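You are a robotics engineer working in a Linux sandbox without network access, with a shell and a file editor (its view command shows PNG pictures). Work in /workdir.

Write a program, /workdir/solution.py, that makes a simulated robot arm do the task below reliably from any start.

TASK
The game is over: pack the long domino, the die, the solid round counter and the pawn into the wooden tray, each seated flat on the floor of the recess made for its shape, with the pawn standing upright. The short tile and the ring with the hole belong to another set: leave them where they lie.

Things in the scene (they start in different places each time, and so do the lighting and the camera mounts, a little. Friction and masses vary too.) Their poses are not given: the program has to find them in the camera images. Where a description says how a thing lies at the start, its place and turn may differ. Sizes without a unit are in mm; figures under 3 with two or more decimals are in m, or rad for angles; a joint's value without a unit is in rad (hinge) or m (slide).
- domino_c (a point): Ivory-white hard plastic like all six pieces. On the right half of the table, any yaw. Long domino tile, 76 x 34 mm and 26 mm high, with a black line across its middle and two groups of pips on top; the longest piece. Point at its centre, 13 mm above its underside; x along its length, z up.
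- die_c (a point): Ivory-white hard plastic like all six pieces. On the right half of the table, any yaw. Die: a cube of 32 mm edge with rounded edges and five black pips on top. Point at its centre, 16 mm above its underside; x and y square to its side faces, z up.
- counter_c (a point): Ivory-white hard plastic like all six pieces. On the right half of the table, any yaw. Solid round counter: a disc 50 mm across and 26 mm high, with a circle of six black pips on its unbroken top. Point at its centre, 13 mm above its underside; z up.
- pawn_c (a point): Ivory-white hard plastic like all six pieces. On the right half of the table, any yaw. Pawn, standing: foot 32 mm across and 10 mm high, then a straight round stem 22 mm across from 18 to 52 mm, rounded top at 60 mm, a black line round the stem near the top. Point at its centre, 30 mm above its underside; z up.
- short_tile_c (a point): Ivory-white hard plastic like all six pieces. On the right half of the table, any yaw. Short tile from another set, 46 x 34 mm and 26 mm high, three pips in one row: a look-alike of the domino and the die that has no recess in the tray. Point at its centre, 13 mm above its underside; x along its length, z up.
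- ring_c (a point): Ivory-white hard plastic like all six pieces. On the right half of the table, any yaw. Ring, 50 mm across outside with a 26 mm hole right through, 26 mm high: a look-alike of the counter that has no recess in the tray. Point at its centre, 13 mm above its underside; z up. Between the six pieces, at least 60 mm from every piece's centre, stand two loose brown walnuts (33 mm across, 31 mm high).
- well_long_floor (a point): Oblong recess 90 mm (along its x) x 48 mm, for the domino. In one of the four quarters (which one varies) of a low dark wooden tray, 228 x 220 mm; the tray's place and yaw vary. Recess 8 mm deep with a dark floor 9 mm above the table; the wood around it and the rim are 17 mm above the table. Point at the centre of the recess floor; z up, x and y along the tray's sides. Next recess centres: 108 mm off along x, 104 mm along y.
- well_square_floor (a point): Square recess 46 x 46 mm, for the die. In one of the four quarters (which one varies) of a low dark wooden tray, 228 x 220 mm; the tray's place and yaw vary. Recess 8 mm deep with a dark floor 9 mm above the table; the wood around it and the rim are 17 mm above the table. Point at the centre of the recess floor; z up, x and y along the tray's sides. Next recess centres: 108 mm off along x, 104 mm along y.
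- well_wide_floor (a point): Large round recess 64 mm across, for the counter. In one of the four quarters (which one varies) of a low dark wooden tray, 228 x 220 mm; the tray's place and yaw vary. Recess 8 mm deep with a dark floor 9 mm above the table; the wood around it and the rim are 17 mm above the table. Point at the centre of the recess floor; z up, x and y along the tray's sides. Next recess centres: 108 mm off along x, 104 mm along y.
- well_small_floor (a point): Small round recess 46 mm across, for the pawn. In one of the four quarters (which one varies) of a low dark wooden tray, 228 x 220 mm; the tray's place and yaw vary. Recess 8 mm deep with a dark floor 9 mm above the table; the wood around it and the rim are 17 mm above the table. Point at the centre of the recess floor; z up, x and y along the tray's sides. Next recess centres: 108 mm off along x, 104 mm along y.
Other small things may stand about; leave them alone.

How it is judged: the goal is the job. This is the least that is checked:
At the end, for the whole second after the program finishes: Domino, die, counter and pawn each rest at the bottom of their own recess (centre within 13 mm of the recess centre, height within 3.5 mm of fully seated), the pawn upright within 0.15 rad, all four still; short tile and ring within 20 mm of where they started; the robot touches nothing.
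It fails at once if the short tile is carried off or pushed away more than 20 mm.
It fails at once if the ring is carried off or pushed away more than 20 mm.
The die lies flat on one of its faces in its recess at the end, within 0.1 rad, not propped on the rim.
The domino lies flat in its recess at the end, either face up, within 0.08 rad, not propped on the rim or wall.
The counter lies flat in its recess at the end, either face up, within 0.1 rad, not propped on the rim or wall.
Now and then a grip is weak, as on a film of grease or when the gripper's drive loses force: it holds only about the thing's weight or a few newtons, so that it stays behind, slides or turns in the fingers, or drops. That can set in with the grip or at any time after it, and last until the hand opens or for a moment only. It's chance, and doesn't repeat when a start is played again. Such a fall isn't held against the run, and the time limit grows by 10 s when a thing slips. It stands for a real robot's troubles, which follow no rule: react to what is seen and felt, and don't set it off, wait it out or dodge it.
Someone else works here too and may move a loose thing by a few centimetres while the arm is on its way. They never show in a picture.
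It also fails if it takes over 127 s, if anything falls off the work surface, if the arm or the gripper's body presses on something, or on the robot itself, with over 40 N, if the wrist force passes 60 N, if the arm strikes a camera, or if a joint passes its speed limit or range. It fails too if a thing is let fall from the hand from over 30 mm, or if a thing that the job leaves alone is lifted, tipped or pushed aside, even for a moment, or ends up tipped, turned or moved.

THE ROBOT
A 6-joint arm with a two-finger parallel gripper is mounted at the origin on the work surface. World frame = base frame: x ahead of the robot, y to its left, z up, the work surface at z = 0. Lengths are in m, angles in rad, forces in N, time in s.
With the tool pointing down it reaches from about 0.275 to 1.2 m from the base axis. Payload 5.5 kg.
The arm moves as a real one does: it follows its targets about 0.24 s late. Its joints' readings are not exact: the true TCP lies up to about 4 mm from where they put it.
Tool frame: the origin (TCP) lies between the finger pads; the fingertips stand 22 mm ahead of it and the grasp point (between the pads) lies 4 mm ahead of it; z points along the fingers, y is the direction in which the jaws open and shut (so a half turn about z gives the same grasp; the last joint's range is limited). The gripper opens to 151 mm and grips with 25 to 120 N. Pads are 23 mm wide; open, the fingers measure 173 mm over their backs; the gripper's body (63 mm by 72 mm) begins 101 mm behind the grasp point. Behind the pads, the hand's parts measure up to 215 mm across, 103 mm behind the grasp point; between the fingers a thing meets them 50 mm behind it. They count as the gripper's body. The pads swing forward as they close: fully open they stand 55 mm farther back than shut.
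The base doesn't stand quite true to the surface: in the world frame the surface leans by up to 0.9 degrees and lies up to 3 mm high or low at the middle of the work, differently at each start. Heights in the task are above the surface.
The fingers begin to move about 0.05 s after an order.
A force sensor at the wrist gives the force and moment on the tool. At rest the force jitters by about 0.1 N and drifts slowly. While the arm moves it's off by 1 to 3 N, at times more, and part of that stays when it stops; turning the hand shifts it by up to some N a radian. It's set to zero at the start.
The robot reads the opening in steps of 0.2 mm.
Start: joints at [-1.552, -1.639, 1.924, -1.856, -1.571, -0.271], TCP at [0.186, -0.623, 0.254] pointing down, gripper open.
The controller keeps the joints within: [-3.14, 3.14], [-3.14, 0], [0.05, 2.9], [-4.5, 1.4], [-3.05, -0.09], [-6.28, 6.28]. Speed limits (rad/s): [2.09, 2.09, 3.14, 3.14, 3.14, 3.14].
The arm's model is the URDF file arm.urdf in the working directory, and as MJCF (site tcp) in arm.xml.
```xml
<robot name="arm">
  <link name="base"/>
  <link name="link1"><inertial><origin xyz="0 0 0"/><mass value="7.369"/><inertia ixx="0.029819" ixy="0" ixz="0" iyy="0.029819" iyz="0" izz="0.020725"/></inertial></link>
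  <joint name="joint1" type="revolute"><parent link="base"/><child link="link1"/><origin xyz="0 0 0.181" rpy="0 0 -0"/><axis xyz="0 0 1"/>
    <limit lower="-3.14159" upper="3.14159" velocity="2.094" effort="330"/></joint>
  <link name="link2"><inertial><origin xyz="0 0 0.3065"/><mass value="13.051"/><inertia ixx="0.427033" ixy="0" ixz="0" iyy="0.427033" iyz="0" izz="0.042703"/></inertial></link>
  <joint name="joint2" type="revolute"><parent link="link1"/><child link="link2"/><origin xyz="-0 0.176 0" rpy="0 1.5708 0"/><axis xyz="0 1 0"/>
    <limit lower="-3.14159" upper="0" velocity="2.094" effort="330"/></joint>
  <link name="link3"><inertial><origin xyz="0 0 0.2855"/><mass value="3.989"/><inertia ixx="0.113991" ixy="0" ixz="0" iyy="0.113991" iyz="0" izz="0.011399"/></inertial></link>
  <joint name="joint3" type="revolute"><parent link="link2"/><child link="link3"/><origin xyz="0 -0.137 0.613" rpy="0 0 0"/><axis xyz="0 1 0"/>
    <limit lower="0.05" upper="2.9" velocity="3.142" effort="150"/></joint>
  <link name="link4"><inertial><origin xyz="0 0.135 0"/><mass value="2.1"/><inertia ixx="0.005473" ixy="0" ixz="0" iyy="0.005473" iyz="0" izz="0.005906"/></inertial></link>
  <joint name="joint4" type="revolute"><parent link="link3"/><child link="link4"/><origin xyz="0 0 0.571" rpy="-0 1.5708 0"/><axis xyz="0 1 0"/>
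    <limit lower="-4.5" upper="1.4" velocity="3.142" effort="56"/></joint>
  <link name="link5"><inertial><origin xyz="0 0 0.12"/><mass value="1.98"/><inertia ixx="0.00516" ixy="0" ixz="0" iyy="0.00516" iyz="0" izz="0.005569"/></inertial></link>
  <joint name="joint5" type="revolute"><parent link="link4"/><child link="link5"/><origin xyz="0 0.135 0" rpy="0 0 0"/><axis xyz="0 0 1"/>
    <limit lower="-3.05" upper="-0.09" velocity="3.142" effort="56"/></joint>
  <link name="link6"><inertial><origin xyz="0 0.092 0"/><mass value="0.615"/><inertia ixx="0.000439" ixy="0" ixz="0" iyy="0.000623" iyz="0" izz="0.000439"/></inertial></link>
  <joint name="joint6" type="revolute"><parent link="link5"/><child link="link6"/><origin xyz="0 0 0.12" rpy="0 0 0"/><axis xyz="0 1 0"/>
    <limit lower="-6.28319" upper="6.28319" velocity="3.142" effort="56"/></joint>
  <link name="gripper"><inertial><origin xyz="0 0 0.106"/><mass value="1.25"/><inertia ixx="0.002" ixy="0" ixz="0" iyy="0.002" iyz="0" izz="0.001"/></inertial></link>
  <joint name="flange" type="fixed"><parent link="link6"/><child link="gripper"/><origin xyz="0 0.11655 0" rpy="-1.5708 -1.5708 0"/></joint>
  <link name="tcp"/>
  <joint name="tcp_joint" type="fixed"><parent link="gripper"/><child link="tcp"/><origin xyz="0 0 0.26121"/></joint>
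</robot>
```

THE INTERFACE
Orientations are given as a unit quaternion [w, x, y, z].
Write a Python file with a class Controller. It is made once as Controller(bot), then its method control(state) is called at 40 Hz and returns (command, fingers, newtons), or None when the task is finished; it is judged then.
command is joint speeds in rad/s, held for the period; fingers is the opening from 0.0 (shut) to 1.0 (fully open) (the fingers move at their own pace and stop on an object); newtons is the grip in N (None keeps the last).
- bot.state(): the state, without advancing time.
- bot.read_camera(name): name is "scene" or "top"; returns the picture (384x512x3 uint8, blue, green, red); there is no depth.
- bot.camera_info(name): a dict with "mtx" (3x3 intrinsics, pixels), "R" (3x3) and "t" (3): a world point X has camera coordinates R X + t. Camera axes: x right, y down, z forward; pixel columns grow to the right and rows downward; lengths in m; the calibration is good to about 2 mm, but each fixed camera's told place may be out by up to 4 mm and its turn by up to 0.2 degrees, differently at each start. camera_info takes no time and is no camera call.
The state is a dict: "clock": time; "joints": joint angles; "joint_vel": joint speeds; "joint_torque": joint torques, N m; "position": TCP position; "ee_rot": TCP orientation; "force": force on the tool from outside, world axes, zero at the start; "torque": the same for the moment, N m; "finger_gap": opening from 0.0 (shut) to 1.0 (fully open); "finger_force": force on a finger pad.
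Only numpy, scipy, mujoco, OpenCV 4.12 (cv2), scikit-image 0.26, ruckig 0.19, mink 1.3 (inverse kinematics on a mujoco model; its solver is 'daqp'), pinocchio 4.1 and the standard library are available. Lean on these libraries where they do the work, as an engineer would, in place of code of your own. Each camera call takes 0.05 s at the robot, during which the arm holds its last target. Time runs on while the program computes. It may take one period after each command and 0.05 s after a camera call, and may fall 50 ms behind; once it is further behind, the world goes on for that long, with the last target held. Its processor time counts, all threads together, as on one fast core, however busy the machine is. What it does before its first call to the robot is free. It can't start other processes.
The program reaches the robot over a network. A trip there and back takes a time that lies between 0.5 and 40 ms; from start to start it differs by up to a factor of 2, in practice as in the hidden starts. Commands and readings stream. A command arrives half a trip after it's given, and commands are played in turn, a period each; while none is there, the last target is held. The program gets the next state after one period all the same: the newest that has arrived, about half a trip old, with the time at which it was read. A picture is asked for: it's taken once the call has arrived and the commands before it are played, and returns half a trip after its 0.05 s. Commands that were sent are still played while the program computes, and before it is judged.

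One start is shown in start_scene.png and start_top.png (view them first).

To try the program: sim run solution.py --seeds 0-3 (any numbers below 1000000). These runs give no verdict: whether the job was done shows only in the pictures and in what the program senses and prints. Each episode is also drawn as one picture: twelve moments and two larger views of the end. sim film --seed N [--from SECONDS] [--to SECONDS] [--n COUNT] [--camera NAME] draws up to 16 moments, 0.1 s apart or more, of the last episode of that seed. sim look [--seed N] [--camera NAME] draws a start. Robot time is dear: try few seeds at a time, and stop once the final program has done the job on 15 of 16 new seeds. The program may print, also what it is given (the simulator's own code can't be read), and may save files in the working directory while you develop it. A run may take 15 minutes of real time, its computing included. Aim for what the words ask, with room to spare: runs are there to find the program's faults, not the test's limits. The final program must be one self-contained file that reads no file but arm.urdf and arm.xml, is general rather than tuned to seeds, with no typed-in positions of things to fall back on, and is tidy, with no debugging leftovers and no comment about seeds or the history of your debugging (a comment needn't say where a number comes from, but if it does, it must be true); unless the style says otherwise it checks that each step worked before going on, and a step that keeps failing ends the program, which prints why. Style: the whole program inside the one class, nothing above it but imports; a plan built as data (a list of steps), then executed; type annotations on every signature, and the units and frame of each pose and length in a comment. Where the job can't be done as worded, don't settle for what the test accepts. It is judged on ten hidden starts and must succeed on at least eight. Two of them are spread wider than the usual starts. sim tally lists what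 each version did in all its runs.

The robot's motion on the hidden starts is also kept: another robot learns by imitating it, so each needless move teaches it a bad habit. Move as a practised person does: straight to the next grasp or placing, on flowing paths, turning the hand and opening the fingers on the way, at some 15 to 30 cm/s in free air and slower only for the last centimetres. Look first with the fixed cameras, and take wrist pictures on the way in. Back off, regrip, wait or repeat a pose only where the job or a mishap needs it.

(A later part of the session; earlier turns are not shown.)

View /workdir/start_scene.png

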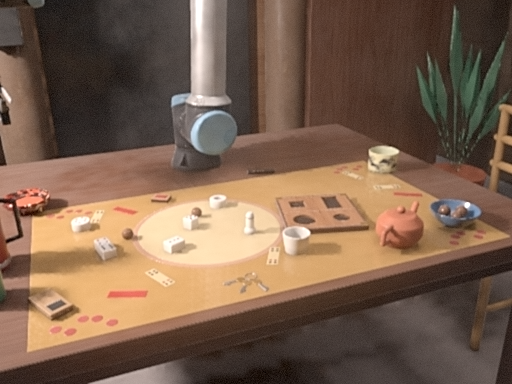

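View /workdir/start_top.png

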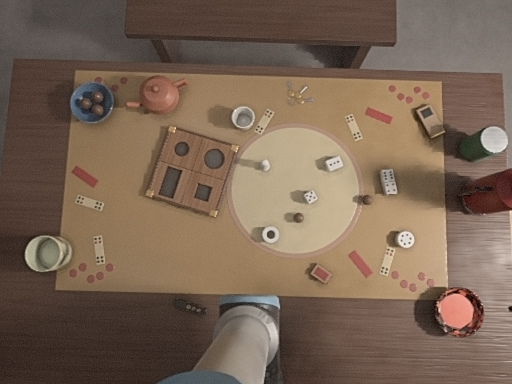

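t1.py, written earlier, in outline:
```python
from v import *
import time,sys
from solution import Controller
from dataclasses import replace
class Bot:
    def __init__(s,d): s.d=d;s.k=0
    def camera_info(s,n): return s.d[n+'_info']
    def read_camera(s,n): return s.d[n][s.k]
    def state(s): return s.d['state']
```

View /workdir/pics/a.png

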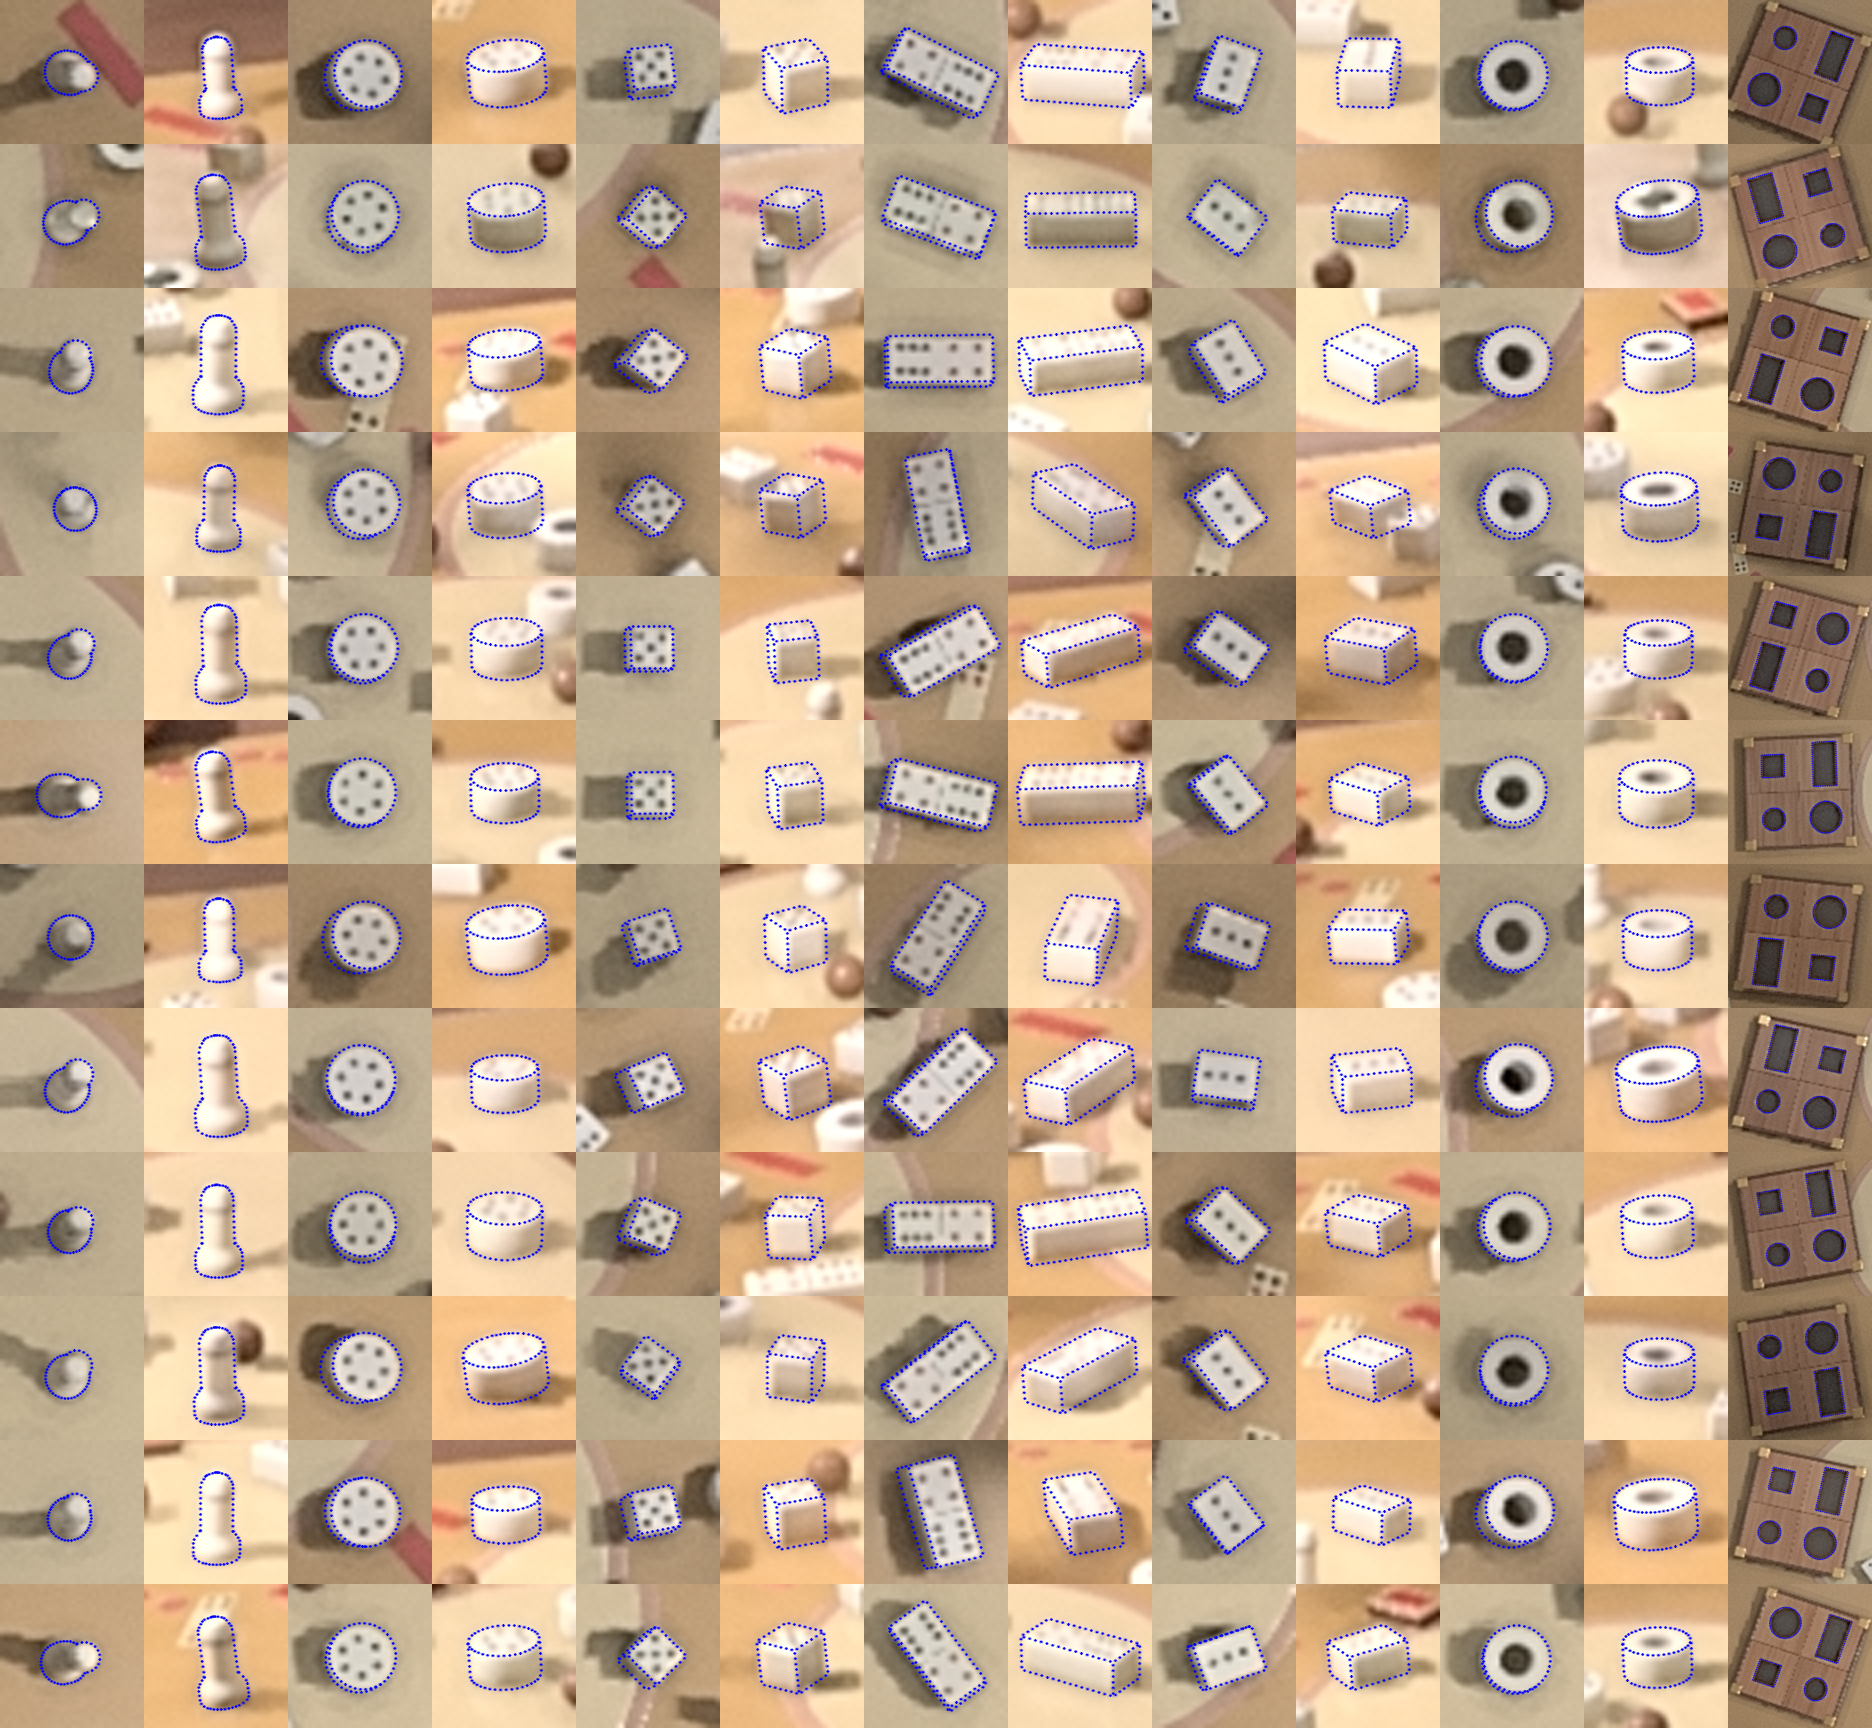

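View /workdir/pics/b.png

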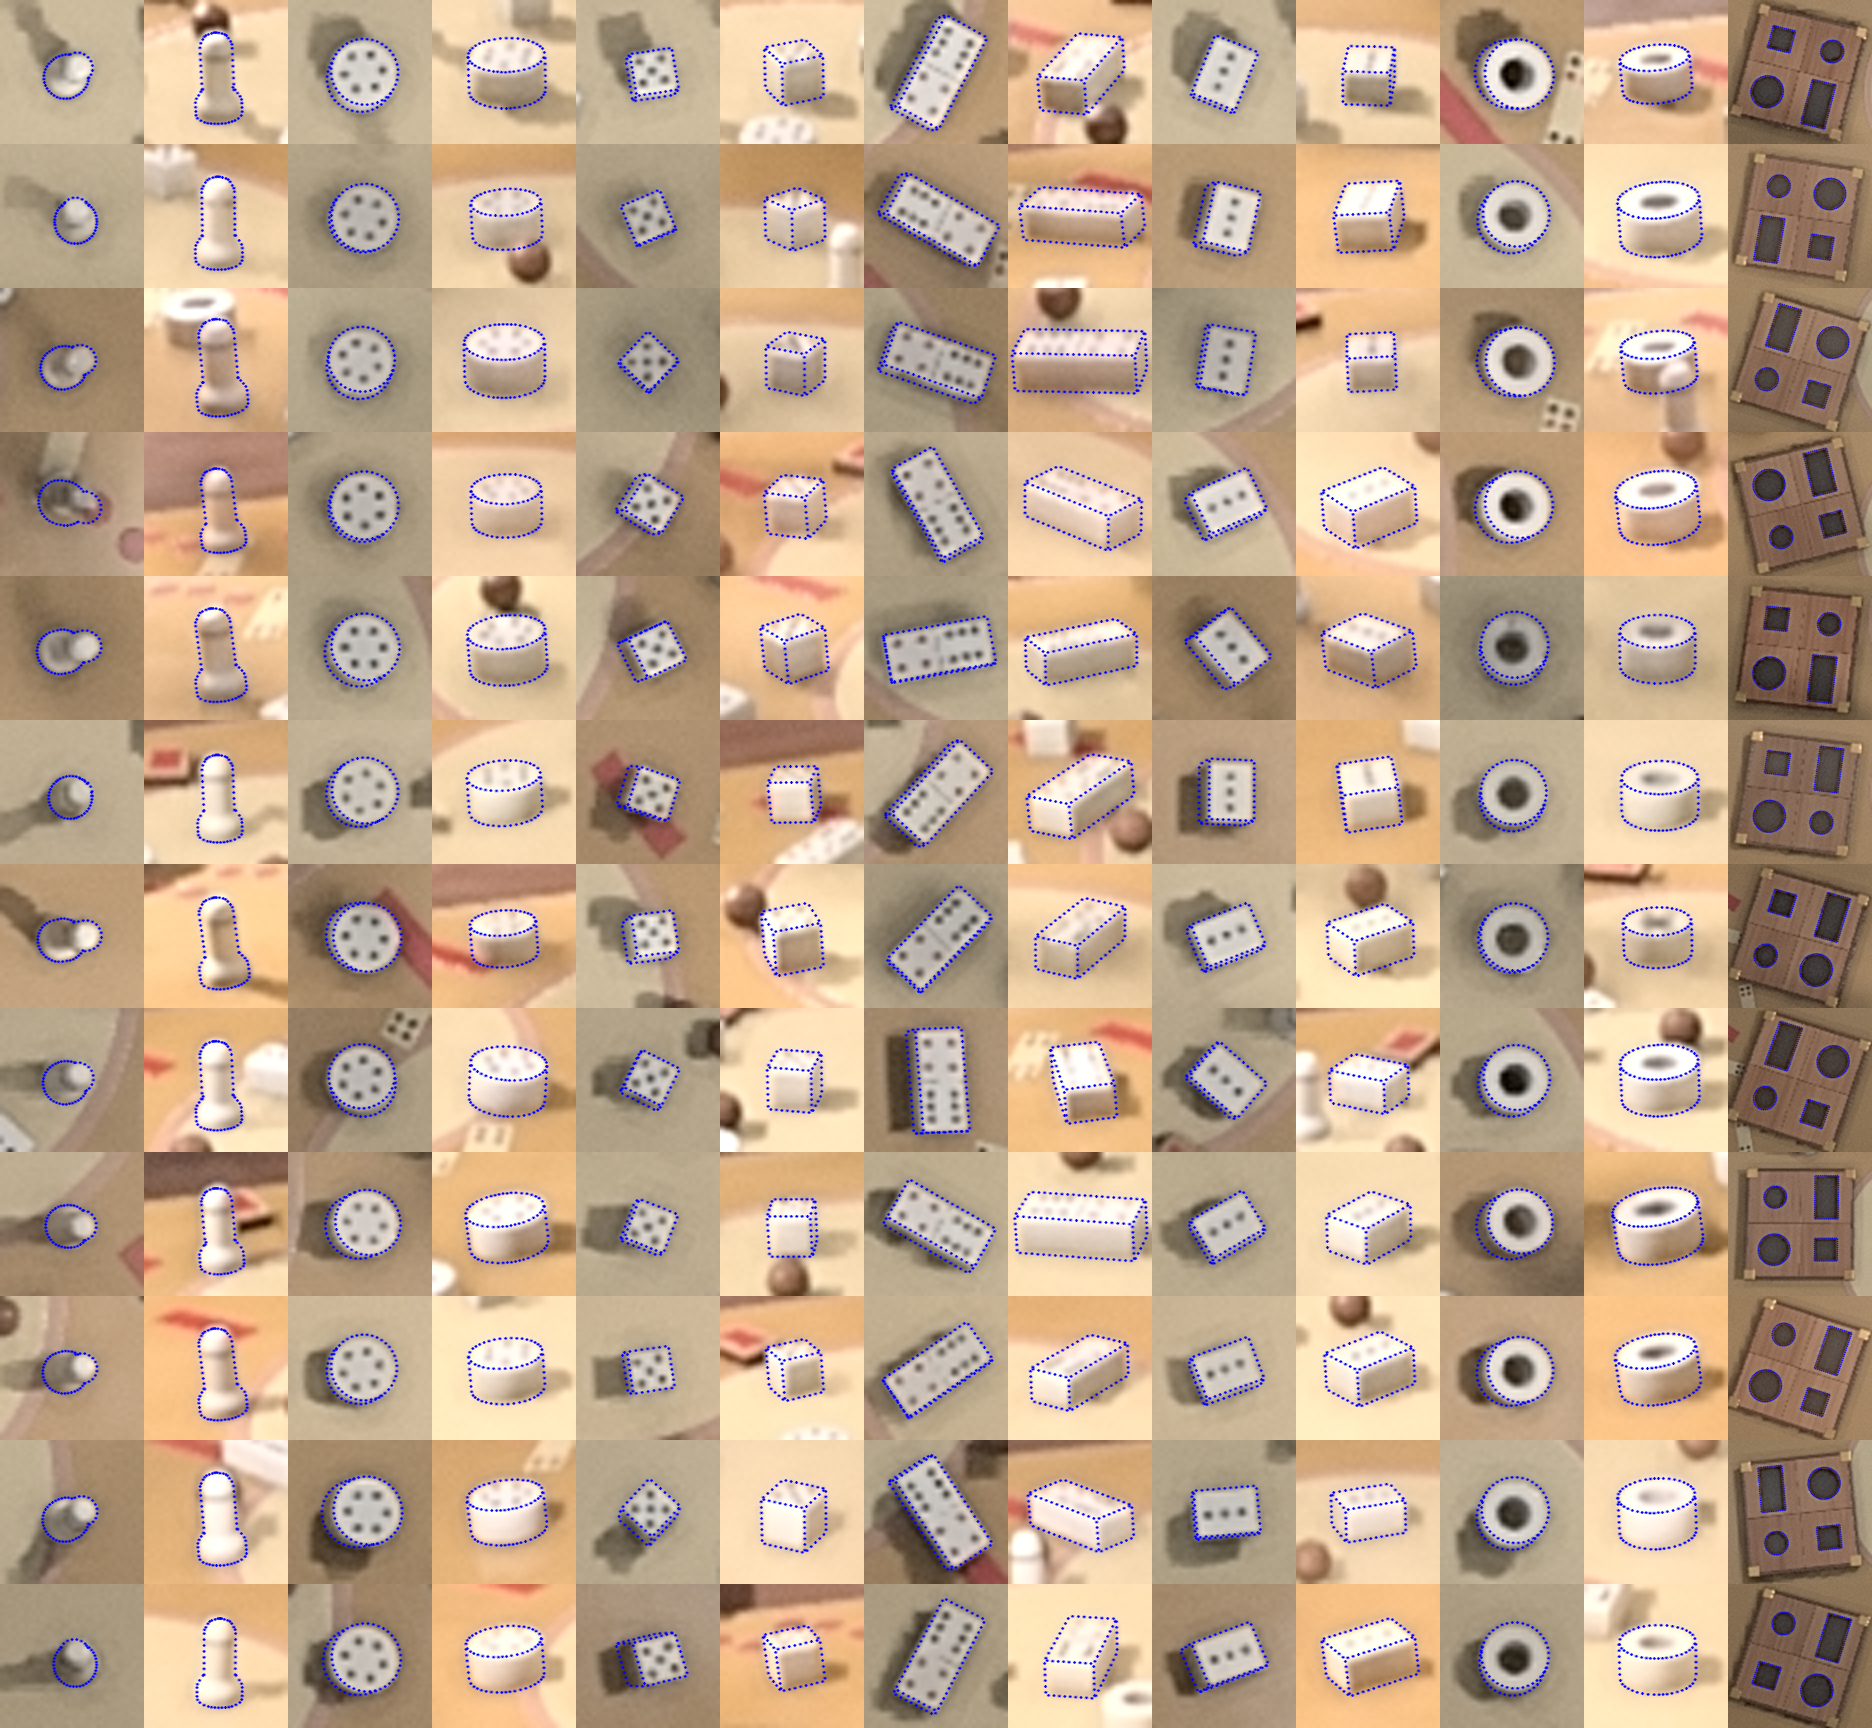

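```bash
cd /workdir; cat > t2.py <<'E'
from t1 import *
rng=np.random.default_rng(0)
Cs=[]
for k,d in enumerate(D):
    b=Bot(d);c=Controller(b);top,sc=c._look('top'),c._look('scene');c._calibrate(top,sc);c._find_tray(top);c._find_pieces(top,sc)
    used=[i for i,r in enumerate(c.fits) if any(f is t for f in r for t in c.things.values())]
    cl=np.array([[f.score for f in r] for i,r in enumerate(c.fits) if i not in used]).max(0)
    print(k,'margin',np.round([c.things[n].score-cl[j] for j,n in enumerate([*c.ORDER,'tile','ring'])],2),end=' | ')
    b.k=1;sc=c._look('scene')
    for n in c.ORDER:
        t=c.things[n];a=rng.uniform(0,7);g=replace(t,place=t.place+.035*np.array([np.cos(a),np.sin(a)]),yaw=t.yaw+rng.normal()*.4)
        t0=time.process_time()
        f=c._refine(c._search(g,[sc],.06,[o for o in c.things.values() if o is not t]),[sc]);dt=time.process_time()-t0
        stay=c._agreement(g,[sc],c._grid(.002,.002)).max();own=c._agreement(t,[sc],c._grid(.002,.002)).max()
        print(n[:3],((f.place-t.place)*1e3).round(0),'%3.0f'%np.degrees(c._wrap(f.yaw-t.yaw,t.shape.symmetry) if t.shape.symmetry else 0),'%.2f %.2f %.2f %dms'%(f.score,own,stay,dt*1e3),end='; ')
    print()
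E
OMP_NUM_THREADS=1 python t2.py
```

```text
0 margin [0.41 0.29 0.36 0.19 0.16 0.4 ] | paw [-12.   1.]   0 0.58 0.54 -0.05 4ms; cou [1. 0.]   0 0.53 0.54 -0.06 3ms; die [-31. -28.] -21 0.37 0.28 -0.10 11ms; dom [ 8. -6.]   5 0.29 0.21 0.09 52ms; 
1 margin [0.48 0.28 0.42 0.25 0.27 0.49] | paw [ 7. -1.]   0 0.51 0.50 0.20 3ms; cou [ 2. -1.]   0 0.57 0.56 -0.03 3ms; die [ 8. -2.]  -1 0.35 0.33 0.03 10ms; dom [ 2. -1.]   1 0.55 0.55 0.01 56ms; 
2 margin [0.34 0.24 0.26 0.27 0.14 0.42] | paw [ 2. -1.]   0 0.46 0.46 0.08 4ms; cou [2. 1.]   0 0.48 0.48 -0.09 2ms; die [ 5. -1.]   3 0.32 0.31 -0.15 11ms; dom [ 3. -0.]   1 0.42 0.42 0.13 54ms; 
3 margin [0.27 0.17 0.38 0.18 0.45 0.41] | paw [ 0. -1.]   0 0.35 0.35 -0.08 3ms; cou [ 1. -0.]   0 0.39 0.39 0.03 2ms; die [ 8. -7.] -44 0.30 0.24 -0.00 10ms; dom [1. 1.]  -5 0.30 0.28 0.08 54ms; 
4 margin [0.31 0.18 0.35 0.32 0.49 0.35] | paw [-1.  0.]   0 0.45 0.45 -0.08 3ms; cou [ 2. -1.]   0 0.33 0.33 -0.01 2ms; die [ 4. -0.]   3 0.30 0.29 -0.02 10ms; dom [3. 1.]  -1 0.48 0.47 0.17 53ms; 
5 margin [0.32 0.22 0.36 0.27 0.24 0.37] | paw [-9. -1.]   0 0.48 0.49 0.06 4ms; cou [-0. -1.]   0 0.40 0.40 0.12 2ms; die [ 6. -1.]  -1 0.31 0.29 0.07 10ms; dom [3. 2.]   8 0.47 0.43 0.11 57ms; 
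6 margin [0.22 0.23 0.15 0.22 0.22 0.37] | paw [-7.  0.]   0 0.60 0.58 0.05 3ms; cou [-1.  1.]   0 0.51 0.50 -0.04 3ms; die [ 9. -3.] -18 0.23 0.20 -0.03 10ms; dom [-4.  0.]   2 0.41 0.39 0.00 55ms; 
7 margin [0.19 0.28 0.46 0.34 0.17 0.48] | paw [ 2. -0.]   0 0.46 0.46 0.09 4ms; cou [ 3. -0.]   0 0.45 0.45 0.02 2ms; die [5. 1.]  -0 0.40 0.38 0.07 10ms; dom [3. 6.]  -7 0.39 0.39 0.03 56ms; 
8 margin [0.34 0.12 0.41 0.32 0.17 0.33] | paw [-1.  0.]   0 0.40 0.40 0.12 4ms; cou [-1.  1.]   0 0.29 0.29 0.15 2ms; die [-6.  0.]   1 0.34 0.32 0.10 10ms; dom [ 1. -0.]  -2 0.46 0.45 0.03 61ms; 
9 margin [0.24 0.3  0.31 0.22 0.29 0.37] | paw [-2. -0.]   0 0.36 0.36 -0.01 4ms; cou [ 3. -0.]   0 0.49 0.49 0.06 3ms; die [ 7. -3.]  -1 0.27 0.25 0.09 10ms; dom [ 3. -0.]   1 0.35 0.35 0.06 53ms; 
10 margin [0.15 0.28 0.47 0.29 0.34 0.46] | paw [0. 0.]   0 0.40 0.40 0.05 3ms; cou [4. 1.]   0 0.50 0.49 0.03 2ms; die [ 5. -0.]   2 0.42 0.39 0.05 10ms; dom [3. 1.]   1 0.43 0.42 0.03 53ms; 
11 margin [0.29 0.16 0.45 0.23 0.37 0.37] | paw [-13.   1.]   0 0.40 0.37 0.07 3ms; cou [1. 0.]   0 0.35 0.35 -0.03 2ms; die [ 5. -2.]   2 0.37 0.37 -0.05 11ms; dom [ 7. -3.]  -2 0.32 0.25 0.05 53ms; 
12 margin [0.27 0.16 0.36 0.27 0.37 0.41] | paw [-0. -0.]   0 0.44 0.44 -0.01 3ms; cou [ 2. -0.]   0 0.45 0.45 0.09 3ms; die [ 8. -1.]  -4 0.29 0.25 0.01 9ms; dom [ 2. -2.]  -0 0.47 0.46 0.05 51ms; 
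13 margin [0.34 0.14 0.42 0.26 0.51 0.36] | paw [ 2. -1.]   0 0.47 0.46 0.04 3ms; cou [ 5. -1.]   0 0.30 0.28 0.11 2ms; die [10. -2.]  -8 0.32 0.25 0.13 10ms; dom [5. 1.]   1 0.41 0.40 0.14 51ms; 
14 margin [0.35 0.2  0.39 0.22 0.48 0.4 ] | paw [-18.   1.]   0 0.28 0.26 -0.04 3ms; cou [ 2. -1.]   0 0.55 0.54 -0.06 3ms; die [11. -2.]   7 0.27 0.23 0.08 10ms; dom [ 5. -1.]   2 0.41 0.39 0.12 59ms; 
15 margin [0.18 0.23 0.21 0.27 0.23 0.46] | paw [-12.   0.]   0 0.42 0.42 -0.01 4ms; cou [ 4. -2.]   0 0.41 0.41 -0.04 2ms; die [5. 1.]  11 0.29 0.27 0.07 10ms; dom [ 5. -4.]   1 0.33 0.29 0.06 57ms; 
16 margin [0.35 0.2  0.3  0.3  0.48 0.32] | paw [-16.   1.]   0 0.41 0.27 0.01 3ms; cou [ 2. -0.]   0 0.52 0.52 0.03 3ms; die [10. -2.] -11 0.32 0.20 -0.07 10ms; dom [ 5. -2.]  -2 0.48 0.46 0.04 47ms; 
17 margin [0.16 0.09 0.22 0.3  0.23 0.28] | paw [-2.  1.]   0 0.42 0.42 0.01 3ms; cou [2. 1.]   0 0.31 0.30 -0.01 2ms; die [-4. -2.]   8 0.47 0.45 0.01 9ms; dom [2. 6.]  -6 0.42 0.42 0.11 53ms; 
18 margin [0.31 0.31 0.45 0.25 0.39 0.34] | paw [-15.   1.]   0 0.39 0.38 0.04 4ms; cou [ 2. -0.]   0 0.45 0.45 0.02 2ms; die [ 4. -0.]   0 0.42 0.42 0.02 10ms; dom [ 5. -1.]  -1 0.30 0.28 0.16 51ms; 
19 margin [0.33 0.21 0.29 0.37 0.18 0.4 ] | paw [1. 1.]   0 0.50 0.49 0.03 3ms; cou [ 3. -2.]   0 0.40 0.39 -0.13 2ms; die [ 19. -49.] -12 0.33 0.20 -0.10 10ms; dom [ 4. -0.]   1 0.53 0.52 0.05 52ms; 
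20 margin [0.3  0.26 0.39 0.22 0.45 0.45] | paw [-14.   2.]   0 0.55 0.52 -0.05 3ms; cou [2. 1.]   0 0.55 0.55 -0.01 3ms; die [ 67. -21.]   7 0.35 0.25 -0.02 10ms; dom [ 4. -3.]   2 0.32 0.30 0.06 55ms; 
21 margin [0.38 0.19 0.38 0.26 0.19 0.43] | paw [0. 1.]   0 0.49 0.48 0.08 4ms; cou [1. 0.]   0 0.36 0.36 0.00 2ms; die [ 6. -0.]  -3 0.40 0.37 0.02 9ms; dom [ 8. -3.]  -0 0.35 0.33 0.07 49ms; 
22 margin [0.38 0.25 0.16 0.22 0.17 0.3 ] | paw [-5.  0.]   0 0.66 0.64 0.06 3ms; cou [0. 0.]   0 0.49 0.49 -0.01 3ms; die [-1.  3.]  -7 0.30 0.28 -0.03 10ms; dom [-1.  2.]  -1 0.42 0.42 0.04 48ms; 
23 margin [0.12 0.27 0.22 0.21 0.55 0.37] | paw [ 1. -1.]   0 0.42 0.41 0.06 3ms; cou [2. 1.]   0 0.49 0.49 0.03 2ms; die [ 7. -2.]  -9 0.42 0.34 0.05 9ms; dom [ 6. -4.]   4 0.28 0.25 0.04 50ms;
```

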